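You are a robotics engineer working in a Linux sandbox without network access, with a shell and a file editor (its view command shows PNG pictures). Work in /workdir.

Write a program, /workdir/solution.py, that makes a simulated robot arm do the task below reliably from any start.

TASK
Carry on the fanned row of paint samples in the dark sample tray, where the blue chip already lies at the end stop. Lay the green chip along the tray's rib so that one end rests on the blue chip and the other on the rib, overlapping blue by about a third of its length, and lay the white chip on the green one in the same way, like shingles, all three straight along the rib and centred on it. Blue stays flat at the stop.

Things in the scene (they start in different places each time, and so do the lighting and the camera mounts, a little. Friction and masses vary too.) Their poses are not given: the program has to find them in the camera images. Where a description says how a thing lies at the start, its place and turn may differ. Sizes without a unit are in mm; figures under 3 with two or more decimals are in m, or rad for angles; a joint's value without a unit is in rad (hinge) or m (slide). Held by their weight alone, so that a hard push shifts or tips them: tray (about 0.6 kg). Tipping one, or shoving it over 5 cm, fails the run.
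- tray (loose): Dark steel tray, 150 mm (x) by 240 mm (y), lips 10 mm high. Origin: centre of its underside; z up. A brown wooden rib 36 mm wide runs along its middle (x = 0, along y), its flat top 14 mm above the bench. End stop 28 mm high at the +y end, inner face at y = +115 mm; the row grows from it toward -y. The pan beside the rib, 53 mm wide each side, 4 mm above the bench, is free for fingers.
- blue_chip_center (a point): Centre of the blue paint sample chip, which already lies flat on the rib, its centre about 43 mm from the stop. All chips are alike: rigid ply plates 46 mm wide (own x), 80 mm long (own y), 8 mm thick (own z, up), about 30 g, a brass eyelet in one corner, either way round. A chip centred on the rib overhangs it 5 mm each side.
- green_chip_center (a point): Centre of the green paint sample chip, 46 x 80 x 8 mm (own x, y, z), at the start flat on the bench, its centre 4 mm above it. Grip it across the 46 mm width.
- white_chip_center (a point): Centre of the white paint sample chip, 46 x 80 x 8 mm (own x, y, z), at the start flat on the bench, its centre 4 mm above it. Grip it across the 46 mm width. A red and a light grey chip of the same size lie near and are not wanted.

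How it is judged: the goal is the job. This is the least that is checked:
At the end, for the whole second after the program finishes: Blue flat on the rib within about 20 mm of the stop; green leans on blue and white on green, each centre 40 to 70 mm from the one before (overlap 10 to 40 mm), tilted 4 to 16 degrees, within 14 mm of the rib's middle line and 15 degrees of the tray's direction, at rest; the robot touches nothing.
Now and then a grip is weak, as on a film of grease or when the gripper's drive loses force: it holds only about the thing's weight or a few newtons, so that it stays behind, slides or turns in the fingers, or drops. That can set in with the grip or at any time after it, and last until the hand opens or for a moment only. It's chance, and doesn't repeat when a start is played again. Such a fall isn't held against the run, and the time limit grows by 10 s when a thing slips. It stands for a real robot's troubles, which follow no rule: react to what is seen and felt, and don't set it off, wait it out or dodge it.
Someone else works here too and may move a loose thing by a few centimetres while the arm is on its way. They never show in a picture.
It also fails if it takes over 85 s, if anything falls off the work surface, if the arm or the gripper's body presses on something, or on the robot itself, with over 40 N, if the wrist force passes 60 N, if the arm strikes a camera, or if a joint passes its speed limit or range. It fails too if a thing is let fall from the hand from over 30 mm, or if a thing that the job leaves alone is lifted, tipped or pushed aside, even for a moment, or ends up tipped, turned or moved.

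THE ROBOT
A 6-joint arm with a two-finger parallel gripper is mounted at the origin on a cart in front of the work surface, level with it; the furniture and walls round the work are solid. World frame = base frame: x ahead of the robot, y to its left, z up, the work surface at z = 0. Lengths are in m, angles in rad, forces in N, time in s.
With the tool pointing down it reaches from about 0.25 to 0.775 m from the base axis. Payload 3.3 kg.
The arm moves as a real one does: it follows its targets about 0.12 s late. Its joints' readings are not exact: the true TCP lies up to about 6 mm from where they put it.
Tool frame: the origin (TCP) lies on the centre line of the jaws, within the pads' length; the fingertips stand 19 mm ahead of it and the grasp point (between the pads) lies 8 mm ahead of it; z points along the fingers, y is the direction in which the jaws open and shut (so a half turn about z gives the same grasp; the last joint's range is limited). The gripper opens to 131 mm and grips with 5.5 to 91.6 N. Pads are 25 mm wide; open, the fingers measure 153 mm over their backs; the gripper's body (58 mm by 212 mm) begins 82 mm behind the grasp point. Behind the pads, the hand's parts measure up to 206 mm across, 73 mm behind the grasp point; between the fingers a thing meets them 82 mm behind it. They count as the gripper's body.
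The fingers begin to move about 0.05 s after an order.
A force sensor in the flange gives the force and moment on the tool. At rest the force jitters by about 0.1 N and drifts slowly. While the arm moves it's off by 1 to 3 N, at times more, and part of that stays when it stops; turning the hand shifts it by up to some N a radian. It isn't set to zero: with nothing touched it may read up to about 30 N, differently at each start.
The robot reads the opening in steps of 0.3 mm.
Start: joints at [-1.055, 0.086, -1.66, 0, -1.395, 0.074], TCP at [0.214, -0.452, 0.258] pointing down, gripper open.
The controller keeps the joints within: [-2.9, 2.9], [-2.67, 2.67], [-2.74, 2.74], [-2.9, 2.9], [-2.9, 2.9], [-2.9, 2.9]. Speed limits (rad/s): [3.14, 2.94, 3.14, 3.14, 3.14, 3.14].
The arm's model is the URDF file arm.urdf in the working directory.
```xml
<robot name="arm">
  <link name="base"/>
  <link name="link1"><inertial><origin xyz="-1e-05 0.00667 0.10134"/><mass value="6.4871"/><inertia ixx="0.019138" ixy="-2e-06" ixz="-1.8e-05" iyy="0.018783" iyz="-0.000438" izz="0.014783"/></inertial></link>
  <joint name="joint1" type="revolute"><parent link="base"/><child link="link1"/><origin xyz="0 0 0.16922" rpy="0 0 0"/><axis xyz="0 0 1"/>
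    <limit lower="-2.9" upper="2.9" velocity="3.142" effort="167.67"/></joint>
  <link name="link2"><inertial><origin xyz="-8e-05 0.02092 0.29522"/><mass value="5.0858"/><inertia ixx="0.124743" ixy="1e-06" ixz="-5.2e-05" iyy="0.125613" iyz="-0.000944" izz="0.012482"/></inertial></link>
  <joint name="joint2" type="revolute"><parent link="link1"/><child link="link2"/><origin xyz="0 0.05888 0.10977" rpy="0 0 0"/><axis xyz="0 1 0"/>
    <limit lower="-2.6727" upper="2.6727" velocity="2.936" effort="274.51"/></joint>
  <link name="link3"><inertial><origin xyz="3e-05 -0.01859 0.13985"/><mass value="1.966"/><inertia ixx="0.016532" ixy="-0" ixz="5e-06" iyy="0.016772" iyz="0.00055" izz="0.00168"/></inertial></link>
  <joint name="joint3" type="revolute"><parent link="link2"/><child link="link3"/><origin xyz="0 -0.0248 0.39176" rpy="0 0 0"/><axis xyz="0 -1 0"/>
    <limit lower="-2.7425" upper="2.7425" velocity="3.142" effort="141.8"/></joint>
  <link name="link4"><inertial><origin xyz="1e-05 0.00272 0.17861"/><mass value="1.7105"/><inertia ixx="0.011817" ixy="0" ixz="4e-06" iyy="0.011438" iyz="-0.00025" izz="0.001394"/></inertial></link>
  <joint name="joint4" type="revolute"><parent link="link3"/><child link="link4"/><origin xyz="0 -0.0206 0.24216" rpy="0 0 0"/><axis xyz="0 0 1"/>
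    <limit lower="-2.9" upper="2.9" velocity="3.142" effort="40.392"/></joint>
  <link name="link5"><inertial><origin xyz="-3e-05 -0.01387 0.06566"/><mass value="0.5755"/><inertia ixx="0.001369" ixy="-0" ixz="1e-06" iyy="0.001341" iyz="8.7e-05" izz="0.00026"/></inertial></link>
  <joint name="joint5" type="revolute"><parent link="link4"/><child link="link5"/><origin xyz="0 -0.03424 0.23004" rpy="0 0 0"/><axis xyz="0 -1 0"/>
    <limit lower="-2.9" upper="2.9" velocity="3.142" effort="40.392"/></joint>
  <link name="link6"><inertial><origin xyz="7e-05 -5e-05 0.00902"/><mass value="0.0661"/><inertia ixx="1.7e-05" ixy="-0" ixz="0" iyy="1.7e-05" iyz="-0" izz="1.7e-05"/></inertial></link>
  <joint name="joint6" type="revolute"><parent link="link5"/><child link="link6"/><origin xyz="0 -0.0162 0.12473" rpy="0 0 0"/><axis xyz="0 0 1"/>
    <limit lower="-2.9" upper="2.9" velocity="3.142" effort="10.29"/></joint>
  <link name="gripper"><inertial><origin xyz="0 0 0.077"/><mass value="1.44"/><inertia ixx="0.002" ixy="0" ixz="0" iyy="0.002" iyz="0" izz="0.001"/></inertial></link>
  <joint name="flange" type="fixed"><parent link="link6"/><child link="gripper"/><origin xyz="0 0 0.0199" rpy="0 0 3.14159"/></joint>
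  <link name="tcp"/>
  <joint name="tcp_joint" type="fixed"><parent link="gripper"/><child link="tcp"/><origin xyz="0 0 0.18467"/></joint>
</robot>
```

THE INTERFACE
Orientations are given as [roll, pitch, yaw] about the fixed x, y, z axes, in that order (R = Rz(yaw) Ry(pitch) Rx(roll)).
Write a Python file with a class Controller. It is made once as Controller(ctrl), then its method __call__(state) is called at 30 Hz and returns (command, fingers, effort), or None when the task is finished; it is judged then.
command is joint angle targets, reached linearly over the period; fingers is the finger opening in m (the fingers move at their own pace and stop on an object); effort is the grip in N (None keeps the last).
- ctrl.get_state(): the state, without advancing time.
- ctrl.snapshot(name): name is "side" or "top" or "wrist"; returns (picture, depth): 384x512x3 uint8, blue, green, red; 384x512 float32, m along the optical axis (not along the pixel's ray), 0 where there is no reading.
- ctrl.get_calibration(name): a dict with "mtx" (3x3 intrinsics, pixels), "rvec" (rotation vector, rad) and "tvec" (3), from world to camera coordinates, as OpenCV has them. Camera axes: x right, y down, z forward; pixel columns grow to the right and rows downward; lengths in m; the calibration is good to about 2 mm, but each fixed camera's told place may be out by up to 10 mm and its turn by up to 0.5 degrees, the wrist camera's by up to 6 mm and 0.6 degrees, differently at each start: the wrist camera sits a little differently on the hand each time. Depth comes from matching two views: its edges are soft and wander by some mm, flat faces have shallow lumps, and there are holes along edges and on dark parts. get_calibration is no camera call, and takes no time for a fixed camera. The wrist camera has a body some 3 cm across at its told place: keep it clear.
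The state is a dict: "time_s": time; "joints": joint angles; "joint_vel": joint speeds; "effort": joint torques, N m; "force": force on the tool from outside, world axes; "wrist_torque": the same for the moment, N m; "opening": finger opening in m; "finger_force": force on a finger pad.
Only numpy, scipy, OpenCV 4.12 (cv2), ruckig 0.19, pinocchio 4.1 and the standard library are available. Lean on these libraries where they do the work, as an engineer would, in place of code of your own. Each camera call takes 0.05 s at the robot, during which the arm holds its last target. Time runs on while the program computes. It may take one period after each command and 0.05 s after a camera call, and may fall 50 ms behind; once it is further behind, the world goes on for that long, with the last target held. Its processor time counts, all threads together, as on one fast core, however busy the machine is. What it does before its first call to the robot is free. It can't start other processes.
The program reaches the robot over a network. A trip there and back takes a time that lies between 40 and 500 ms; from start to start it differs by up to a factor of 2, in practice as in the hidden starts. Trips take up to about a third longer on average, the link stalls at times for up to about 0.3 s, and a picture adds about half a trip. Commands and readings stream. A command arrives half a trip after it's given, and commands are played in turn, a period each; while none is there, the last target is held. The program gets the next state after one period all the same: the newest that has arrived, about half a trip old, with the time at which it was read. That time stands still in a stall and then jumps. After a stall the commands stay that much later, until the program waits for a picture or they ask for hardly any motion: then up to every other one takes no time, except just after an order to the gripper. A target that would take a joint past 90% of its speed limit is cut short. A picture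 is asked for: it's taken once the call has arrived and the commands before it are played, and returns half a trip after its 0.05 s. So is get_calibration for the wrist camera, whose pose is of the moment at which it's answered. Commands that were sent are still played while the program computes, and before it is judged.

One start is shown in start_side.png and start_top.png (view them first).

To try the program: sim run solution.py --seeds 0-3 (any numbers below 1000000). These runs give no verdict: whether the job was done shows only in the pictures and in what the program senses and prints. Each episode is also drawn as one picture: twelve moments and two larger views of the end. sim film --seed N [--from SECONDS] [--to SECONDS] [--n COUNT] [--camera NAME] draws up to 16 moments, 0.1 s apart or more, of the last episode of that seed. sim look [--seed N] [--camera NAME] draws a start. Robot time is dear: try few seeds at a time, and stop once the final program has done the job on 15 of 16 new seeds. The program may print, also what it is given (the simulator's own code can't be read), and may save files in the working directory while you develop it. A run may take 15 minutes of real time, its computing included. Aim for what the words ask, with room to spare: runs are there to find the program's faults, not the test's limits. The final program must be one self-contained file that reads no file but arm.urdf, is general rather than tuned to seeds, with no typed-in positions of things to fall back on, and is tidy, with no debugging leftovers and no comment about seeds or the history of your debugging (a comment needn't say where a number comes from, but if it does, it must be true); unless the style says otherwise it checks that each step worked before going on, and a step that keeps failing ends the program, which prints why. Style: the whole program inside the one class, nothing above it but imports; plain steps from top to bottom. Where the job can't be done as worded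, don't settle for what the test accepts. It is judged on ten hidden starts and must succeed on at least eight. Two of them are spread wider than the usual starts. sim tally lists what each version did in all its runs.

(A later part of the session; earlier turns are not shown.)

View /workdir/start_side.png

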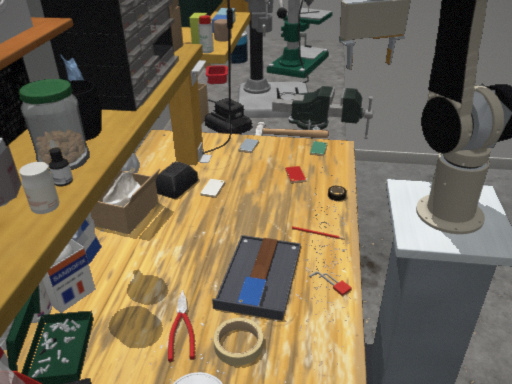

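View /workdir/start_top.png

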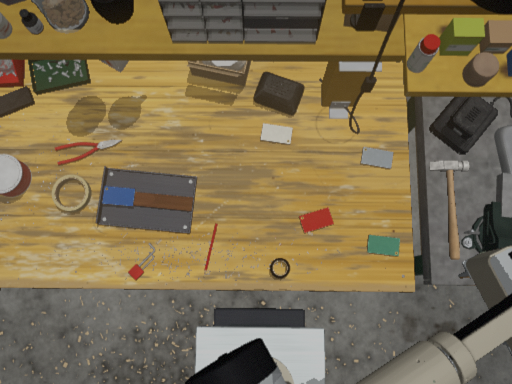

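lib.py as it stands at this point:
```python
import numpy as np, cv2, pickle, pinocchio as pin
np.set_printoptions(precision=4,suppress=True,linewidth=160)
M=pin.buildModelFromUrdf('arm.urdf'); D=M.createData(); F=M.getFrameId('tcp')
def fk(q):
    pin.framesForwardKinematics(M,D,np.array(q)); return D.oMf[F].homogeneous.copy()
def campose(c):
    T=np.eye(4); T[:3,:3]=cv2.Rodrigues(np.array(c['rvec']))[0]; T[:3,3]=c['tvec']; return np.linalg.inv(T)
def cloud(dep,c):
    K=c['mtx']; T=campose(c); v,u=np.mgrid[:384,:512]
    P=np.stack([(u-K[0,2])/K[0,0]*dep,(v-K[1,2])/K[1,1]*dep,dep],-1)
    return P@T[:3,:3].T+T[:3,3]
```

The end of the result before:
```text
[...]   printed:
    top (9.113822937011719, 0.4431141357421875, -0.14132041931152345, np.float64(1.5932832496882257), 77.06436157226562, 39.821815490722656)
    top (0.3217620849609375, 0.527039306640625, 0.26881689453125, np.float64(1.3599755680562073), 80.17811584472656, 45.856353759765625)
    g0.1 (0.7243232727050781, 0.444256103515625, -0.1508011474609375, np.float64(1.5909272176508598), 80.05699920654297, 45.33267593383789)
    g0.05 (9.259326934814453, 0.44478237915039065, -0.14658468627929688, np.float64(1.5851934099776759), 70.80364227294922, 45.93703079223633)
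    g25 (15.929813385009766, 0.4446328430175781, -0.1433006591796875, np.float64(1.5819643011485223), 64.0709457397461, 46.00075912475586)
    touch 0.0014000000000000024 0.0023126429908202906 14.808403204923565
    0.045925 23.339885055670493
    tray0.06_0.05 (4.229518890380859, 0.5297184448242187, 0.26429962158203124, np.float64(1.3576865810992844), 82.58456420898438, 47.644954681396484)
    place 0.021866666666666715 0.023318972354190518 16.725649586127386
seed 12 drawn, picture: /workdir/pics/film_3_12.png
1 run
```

```bash
cd /workdir; cat > a2.py <<'E'
from lib import *
import sys
S,L=pickle.load(open('data/p1_0.pkl','rb'))
ims=[];zs=[]
for s in S:
    if s['cam']!='wrist': continue
    ims.append(cv2.putText(s['im'][:290].copy(),s['name'],(5,285),0,.6,(255,255,255),2))
    P=cloud(s['dep'],s['cal']); lo,hi=-.01,.04
    z=cv2.applyColorMap(np.clip((P[...,2]-lo)/(hi-lo)*255,0,255).astype('u1'),cv2.COLORMAP_TURBO); z[s['dep']==0]=0; zs.append(z[:290])
for n,a in(('m',ims),('m2',zs)):
    while len(a)%4: a.append(a[0]*0)
    cv2.imwrite(f'/tmp/{n}.png',np.vstack([np.hstack(a[i:i+4]) for i in range(0,len(a),4)]))
for tag,st,q,p,o in L:
    if tag in('touch','place','close','up','rel','open0.1'): print(tag,round(st['time_s'],3),round(p[2]*1e3,2),round((fk(st['joints'])@[0,0,.019,1])[2]*1e3,2),st['force'].round(2),round(st['opening']*1e3,1),round(st['finger_force'],1))
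E
python3 a2.py | awk 'NR%2==0'
```

View /tmp/m.png

View /tmp/m2.png

View /workdir/pics/film_3_12.png

```text
open0.1 6.925 50.0 49.37 [ 9.48 22.88 -5.77] 130.9 0.0
open0.1 6.992 50.0 49.32 [ 9.4  23.13 -5.67] 130.9 0.0
open0.1 7.025 50.0 49.35 [ 9.18 23.12 -5.48] 130.9 0.0
open0.1 7.125 50.0 49.36 [ 9.41 23.21 -5.52] 124.6 0.0
open0.1 7.192 50.0 49.34 [ 9.48 22.96 -5.57] 111.1 0.0
open0.1 7.242 50.0 49.42 [ 9.32 22.83 -5.5 ] 104.0 0.0
open0.1 7.308 50.0 49.59 [ 9.11 23.07 -5.7 ] 100.9 0.0
open0.1 7.383 50.0 49.73 [ 9.32 23.04 -5.2 ] 100.1 0.0
open0.1 7.45 50.0 49.81 [ 9.32 22.82 -5.43] 100.1 0.0
open0.1 7.517 50.0 49.83 [ 9.19 22.79 -5.26] 100.1 0.0
open0.1 7.575 50.0 49.82 [ 9.17 22.81 -6.  ] 100.1 0.0
open0.1 7.658 50.0 49.86 [ 9.4  22.89 -5.41] 100.1 0.0
open0.1 7.7 50.0 49.82 [ 9.51 22.74 -5.61] 100.1 0.0
open0.1 7.783 50.0 49.85 [ 9.36 22.9  -5.44] 100.1 0.0
open0.1 7.858 50.0 49.87 [ 9.28 22.79 -5.6 ] 100.1 0.0
touch 17.892 8.8 8.69 [ 9.48 22.84 -5.4 ] 66.0 0.0
touch 17.958 8.6 8.69 [ 9.62 23.29 -5.63] 66.0 0.0
touch 18.025 8.4 8.7 [ 9.36 23.46 -5.39] 66.0 0.0
touch 18.1 8.2 8.69 [ 9.51 23.53 -5.52] 66.0 0.0
touch 18.158 8.0 8.69 [ 9.39 23.35 -5.83] 66.0 0.0
touch 18.2 7.8 8.67 [ 9.37 23.4  -5.59] 66.0 0.0
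touch 18.3 7.6 8.73 [ 9.6  23.53 -5.56] 66.0 0.0
touch 18.367 7.4 8.7 [ 9.19 23.37 -5.69] 66.0 0.0
touch 18.425 7.2 8.59 [ 9.   23.2  -5.15] 66.0 0.0
touch 18.492 7.0 8.25 [ 9.02 23.24 -5.34] 66.0 0.0
touch 18.567 6.8 7.91 [ 9.01 22.96 -5.4 ] 66.0 0.0
touch 18.617 6.6 7.74 [ 9.22 22.99 -5.51] 66.0 0.0
touch 18.7 6.4 7.4 [ 9.67 22.95 -5.36] 66.0 0.0
touch 18.767 6.2 7.22 [ 9.4  23.19 -5.61] 66.0 0.0
touch 18.833 6.0 7.01 [ 9.86 23.42 -5.21] 66.0 0.0
touch 18.892 5.8 6.87 [ 9.57 23.13 -5.58] 66.0 0.0
touch 18.958 5.6 6.71 [ 9.49 23.27 -5.28] 66.0 0.0
touch 19.025 5.4 6.53 [ 9.84 23.11 -5.53] 66.0 0.0
touch 19.1 5.2 6.32 [ 9.46 23.3  -5.29] 66.0 0.0
touch 19.167 5.0 6.18 [ 9.44 23.7  -5.78] 66.0 0.0
touch 19.233 4.8 6.03 [ 9.56 23.43 -5.28] 66.0 0.0
touch 19.292 4.6 5.83 [ 9.6  23.67 -5.58] 66.0 0.0
touch 19.367 4.4 5.66 [ 9.53 23.83 -5.26] 66.0 0.0
touch 19.408 4.2 5.56 [ 9.54 23.83 -5.27] 66.0 0.0
touch 19.5 4.0 5.24 [ 9.46 23.5  -5.38] 66.0 0.0
touch 19.567 3.8 4.88 [ 9.18 23.51 -5.52] 66.0 0.0
touch 19.617 3.6 4.65 [ 9.32 23.74 -5.35] 66.0 0.0
touch 19.692 3.4 4.36 [ 9.77 23.25 -5.75] 66.0 0.0
touch 19.758 3.2 4.14 [ 9.66 23.19 -5.53] 66.0 0.0
touch 19.833 3.0 3.94 [ 9.91 23.46 -5.71] 66.0 0.0
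touch 19.892 2.8 3.73 [ 9.91 23.3  -5.92] 66.0 0.0
touch 19.95 2.6 3.59 [ 9.57 23.52 -5.81] 66.0 0.0
touch 20.025 2.4 3.33 [ 9.44 23.67 -5.85] 66.0 0.0
touch 20.092 2.2 3.14 [ 9.26 23.29 -5.77] 66.0 0.0
touch 20.167 2.0 2.88 [ 9.54 23.64 -5.25] 66.0 0.0
touch 20.233 1.8 2.72 [ 9.65 23.61 -5.32] 66.0 0.0
touch 20.3 1.6 2.46 [ 9.5  23.36 -5.16] 66.0 0.1
touch 20.342 1.4 2.42 [ 9.04 23.75 -1.75] 66.0 1.8
touch 20.425 1.4 2.38 [ 7.88 24.08  1.19] 66.0 3.4
touch 20.492 1.4 2.35 [ 7.08 24.12  3.81] 66.0 4.8
touch 20.55 1.4 2.31 [ 6.48 24.63  6.24] 66.0 6.0
touch 20.617 1.4 2.31 [ 5.98 24.87  8.68] 66.0 7.2
touch 20.675 1.4 2.29 [ 5.49 25.16  9.43] 66.0 7.4
touch 20.767 1.4 2.32 [ 5.25 25.19  9.17] 66.0 7.4
touch 20.817 1.4 2.32 [ 5.35 25.26  9.19] 66.0 7.4
touch 20.9 1.4 2.3 [ 5.64 24.85  9.25] 66.0 7.4
touch 20.967 1.4 2.31 [ 5.43 25.22  9.27] 66.0 7.4
up 21.408 1.61 2.31 [ 5.22 25.25  9.23] 66.0 7.4
up 21.492 1.94 2.29 [ 5.57 25.5   8.87] 66.0 7.4
up 21.55 2.28 2.27 [ 5.39 25.31  9.05] 66.0 7.4
up 21.625 2.61 2.31 [ 5.5  25.42  8.92] 66.0 7.4
up 21.692 2.94 2.31 [ 5.31 25.15  9.33] 66.0 7.4
up 21.725 3.28 2.3 [ 5.43 25.08  9.36] 66.0 7.4
up 21.817 3.61 2.28 [ 5.37 25.39  9.34] 66.0 7.4
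up 21.883 3.89 2.29 [ 5.72 25.32  8.92] 66.0 7.4
up 21.95 3.9 2.29 [ 5.3  25.23  9.2 ] 66.0 7.4
up 22.017 3.9 2.3 [ 5.4  24.85  9.03] 66.0 7.4
up 22.083 3.9 2.29 [ 5.27 25.43  9.28] 66.0 7.4
up 22.142 3.9 2.32 [ 5.64 25.17  9.18] 66.0 7.4
up 22.208 3.9 2.32 [ 5.23 25.09  9.3 ] 66.0 7.4
close 22.267 3.9 2.28 [ 5.42 25.21  9.31] 66.0 7.4
close 22.35 3.9 2.31 [ 5.43 25.12  9.61] 66.0 7.4
close 22.417 3.9 2.31 [ 5.3  25.35  8.92] 66.0 7.4
close 22.483 3.9 2.33 [15.9  23.79  2.22] 64.4 3.2
close 22.542 3.9 2.3 [14.39 23.02  0.84] 55.0 3.3
close 22.617 3.9 2.3 [ 9.56 23.42  3.55] 45.9 23.3
close 22.692 3.9 2.32 [ 9.48 22.85  3.46] 45.9 23.3
close 22.758 3.9 2.29 [ 9.75 23.18  3.03] 45.9 23.3
close 22.825 3.9 2.33 [ 9.38 23.28  3.34] 45.9 23.3
close 22.883 3.9 2.3 [ 9.6  23.34  3.67] 45.9 23.3
close 22.95 3.9 2.29 [ 9.56 23.43  3.28] 45.9 23.3
close 23.017 3.9 2.31 [ 9.75 23.04  3.52] 45.9 23.3
close 23.083 3.9 2.27 [ 9.47 22.95  3.16] 45.9 23.3
close 23.158 3.9 2.28 [ 9.36 22.81  3.49] 45.9 23.3
close 23.192 3.9 2.33 [ 9.39 23.49  3.23] 45.9 23.3
place 31.417 29.73 29.6 [ 9.48 23.2  -6.14] 45.9 20.0
place 31.567 29.47 29.59 [ 9.27 23.15 -5.87] 45.9 20.0
place 31.625 29.2 29.58 [ 9.39 23.17 -6.64] 45.9 20.0
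place 31.7 28.93 29.6 [ 9.15 23.36 -6.03] 45.9 20.0
place 31.767 28.67 29.6 [ 9.67 23.33 -6.17] 45.9 20.0
place 31.833 28.4 29.58 [ 9.4  23.05 -6.07] 45.9 20.0
place 31.9 28.13 29.62 [ 9.46 23.16 -5.86] 45.9 20.0
place 31.975 27.87 29.66 [ 9.24 23.01 -5.73] 45.9 20.0
place 32.042 27.6 29.55 [ 9.68 22.93 -5.61] 45.9 20.0
place 32.108 27.33 29.14 [ 9.35 22.77 -5.99] 45.9 20.0
place 32.175 27.07 28.78 [ 9.31 23.19 -5.53] 45.9 20.0
place 32.242 26.8 28.42 [ 9.25 22.9  -5.7 ] 45.9 20.0
place 32.3 26.53 28.16 [ 9.2  22.81 -5.4 ] 45.9 20.0
place 32.375 26.27 27.87 [ 9.22 22.65 -6.32] 45.9 20.0
place 32.433 26.0 27.67 [ 9.23 22.77 -6.07] 45.9 20.0
place 32.508 25.73 27.43 [ 9.26 23.1  -6.35] 45.9 20.0
place 32.567 25.47 27.15 [ 9.68 23.16 -6.57] 45.9 20.0
place 32.583 25.2 27.07 [ 9.57 23.39 -6.5 ] 45.9 20.0
place 32.583 24.93 27.07 [ 9.57 23.39 -6.5 ] 45.9 20.0
place 32.758 24.67 26.07 [ 9.21 22.93 -6.21] 45.9 20.0
place 32.842 24.4 25.75 [ 9.05 22.93 -5.86] 45.9 20.0
place 32.908 24.13 25.72 [ 8.76 23.24 -6.33] 45.9 20.0
place 32.958 23.87 25.59 [ 9.11 23.28 -6.01] 45.9 20.0
place 33.042 23.6 25.29 [ 8.91 23.06 -5.92] 45.9 20.0
place 33.108 23.33 25.04 [ 9.28 22.46 -6.12] 45.9 20.0
place 33.167 23.07 24.81 [ 9.57 22.89 -6.53] 45.9 20.0
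place 33.233 22.8 24.47 [ 8.98 22.71 -6.41] 45.9 20.0
place 33.3 22.53 24.19 [ 9.21 22.56 -6.26] 45.9 20.0
place 33.375 22.27 23.9 [ 9.5  23.06 -6.47] 45.9 20.0
place 33.442 22.0 23.65 [ 9.37 23.27 -5.69] 45.9 20.0
place 33.492 21.87 23.49 [ 8.53 23.11 -2.47] 45.9 20.0
place 33.567 21.87 23.43 [ 7.51 22.69  0.17] 45.9 20.0
place 33.642 21.87 23.42 [ 6.78 21.52  2.66] 45.9 20.0
place 33.7 21.87 23.32 [ 6.23 20.94  5.56] 45.9 20.0
place 33.775 21.87 23.34 [ 5.44 20.61  8.79] 45.9 20.0
place 33.825 21.87 23.32 [ 5.11 21.35  9.86] 45.9 20.0
place 33.908 21.87 23.32 [ 5.02 21.3  10.83] 45.9 20.0
place 33.975 21.87 23.31 [ 5.47 20.64 10.66] 45.9 20.0
place 34.025 21.87 23.28 [ 5.4  21.02 11.09] 45.9 20.0
rel 34.108 21.87 23.32 [ 5.45 20.69 10.58] 45.9 20.0
rel 34.575 21.87 23.29 [ 5.51 21.08 10.74] 45.9 20.0
rel 34.625 21.87 23.3 [ 5.67 20.88 10.98] 45.9 20.0
rel 34.7 21.87 23.18 [ 8.92 22.65 -5.57] 46.8 0.0
rel 34.775 21.87 22.41 [10.35 22.74 -5.61] 58.3 0.0
rel 34.842 21.87 21.81 [ 9.66 22.64 -5.49] 64.1 0.0
rel 34.908 21.87 21.59 [ 9.38 23.14 -5.24] 65.5 0.0
rel 34.95 21.87 21.57 [ 9.34 22.74 -5.48] 65.7 0.0
rel 35.025 21.87 21.57 [ 9.38 22.72 -5.67] 66.0 0.0
rel 35.083 21.87 21.53 [ 9.31 22.65 -5.58] 66.0 0.0
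rel 35.167 21.87 21.53 [ 9.22 23.03 -5.62] 66.0 0.0
rel 35.233 22.26 21.56 [ 9.27 22.77 -5.59] 66.0 0.0
rel 35.3 25.03 21.54 [ 9.28 22.67 -5.6 ] 66.0 0.0
rel 35.367 31.72 21.56 [ 9.25 22.89 -5.58] 66.0 0.0
rel 35.433 40.81 21.55 [ 9.38 22.73 -5.12] 66.0 0.0
rel 35.5 49.93 21.55 [ 9.1  22.83 -5.5 ] 66.0 0.0
rel 35.575 56.72 21.81 [10.09 23.63 -6.85] 66.0 0.0
rel 35.633 59.57 24.01 [ 9.25 22.27 -7.77] 66.0 0.0
rel 35.7 60.0 30.79 [ 8.27 22.97 -6.87] 66.0 0.0
rel 35.775 60.0 42.79 [ 9.02 22.45 -6.77] 66.0 0.0
rel 35.842 60.0 52.99 [10.29 22.55 -5.21] 66.0 0.0
rel 35.908 60.0 59.28 [ 9.5  23.31 -5.31] 66.0 0.0
rel 35.975 60.0 61.04 [ 9.05 23.47 -5.03] 66.0 0.0
rel 36.025 60.0 60.99 [ 9.39 23.23 -5.3 ] 66.0 0.0
rel 36.108 60.0 60.96 [ 9.24 22.73 -5.98] 66.0 0.0
rel 36.167 60.0 60.94 [ 9.45 23.44 -6.27] 66.0 0.0
rel 36.233 60.0 60.95 [ 9.46 22.73 -6.01] 66.0 0.0
rel 36.808 60.4 60.27 [ 9.58 22.88 -6.07] 66.0 0.0
rel 36.867 63.11 60.14 [ 9.56 23.09 -6.23] 66.0 0.0
rel 36.942 68.5 60.03 [10.13 23.13 -6.25] 66.0 0.0
rel 37.0 74.56 60.02 [ 9.5  23.05 -6.1 ] 66.0 0.0
rel 37.075 80.63 59.97 [10.1  23.65 -5.22] 66.0 0.0
rel 37.142 86.23 60.25 [ 9.85 24.27 -6.87] 66.0 0.0
rel 37.208 89.41 63.38 [ 9.15 23.78 -7.21] 66.0 0.0
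rel 37.267 90.0 68.42 [ 9.66 22.85 -6.08] 66.0 0.0
rel 37.333 90.0 75.06 [10.37 22.52 -5.79] 66.0 0.0
rel 37.408 90.0 81.76 [ 9.19 22.62 -4.95] 66.0 0.0
rel 37.458 90.0 84.93 [ 9.96 22.45 -4.71] 66.0 0.0
rel 37.533 90.0 87.52 [ 8.81 23.26 -6.08] 66.0 0.0
rel 37.608 90.0 88.58 [ 8.98 22.81 -5.83] 66.0 0.0
rel 37.658 90.0 88.91 [ 9.69 22.73 -5.92] 66.0 0.0
rel 37.725 90.0 89.1 [ 9.38 22.94 -5.92] 66.0 0.0
rel 37.808 90.0 89.25 [ 9.52 22.58 -6.2 ] 66.0 0.0
```

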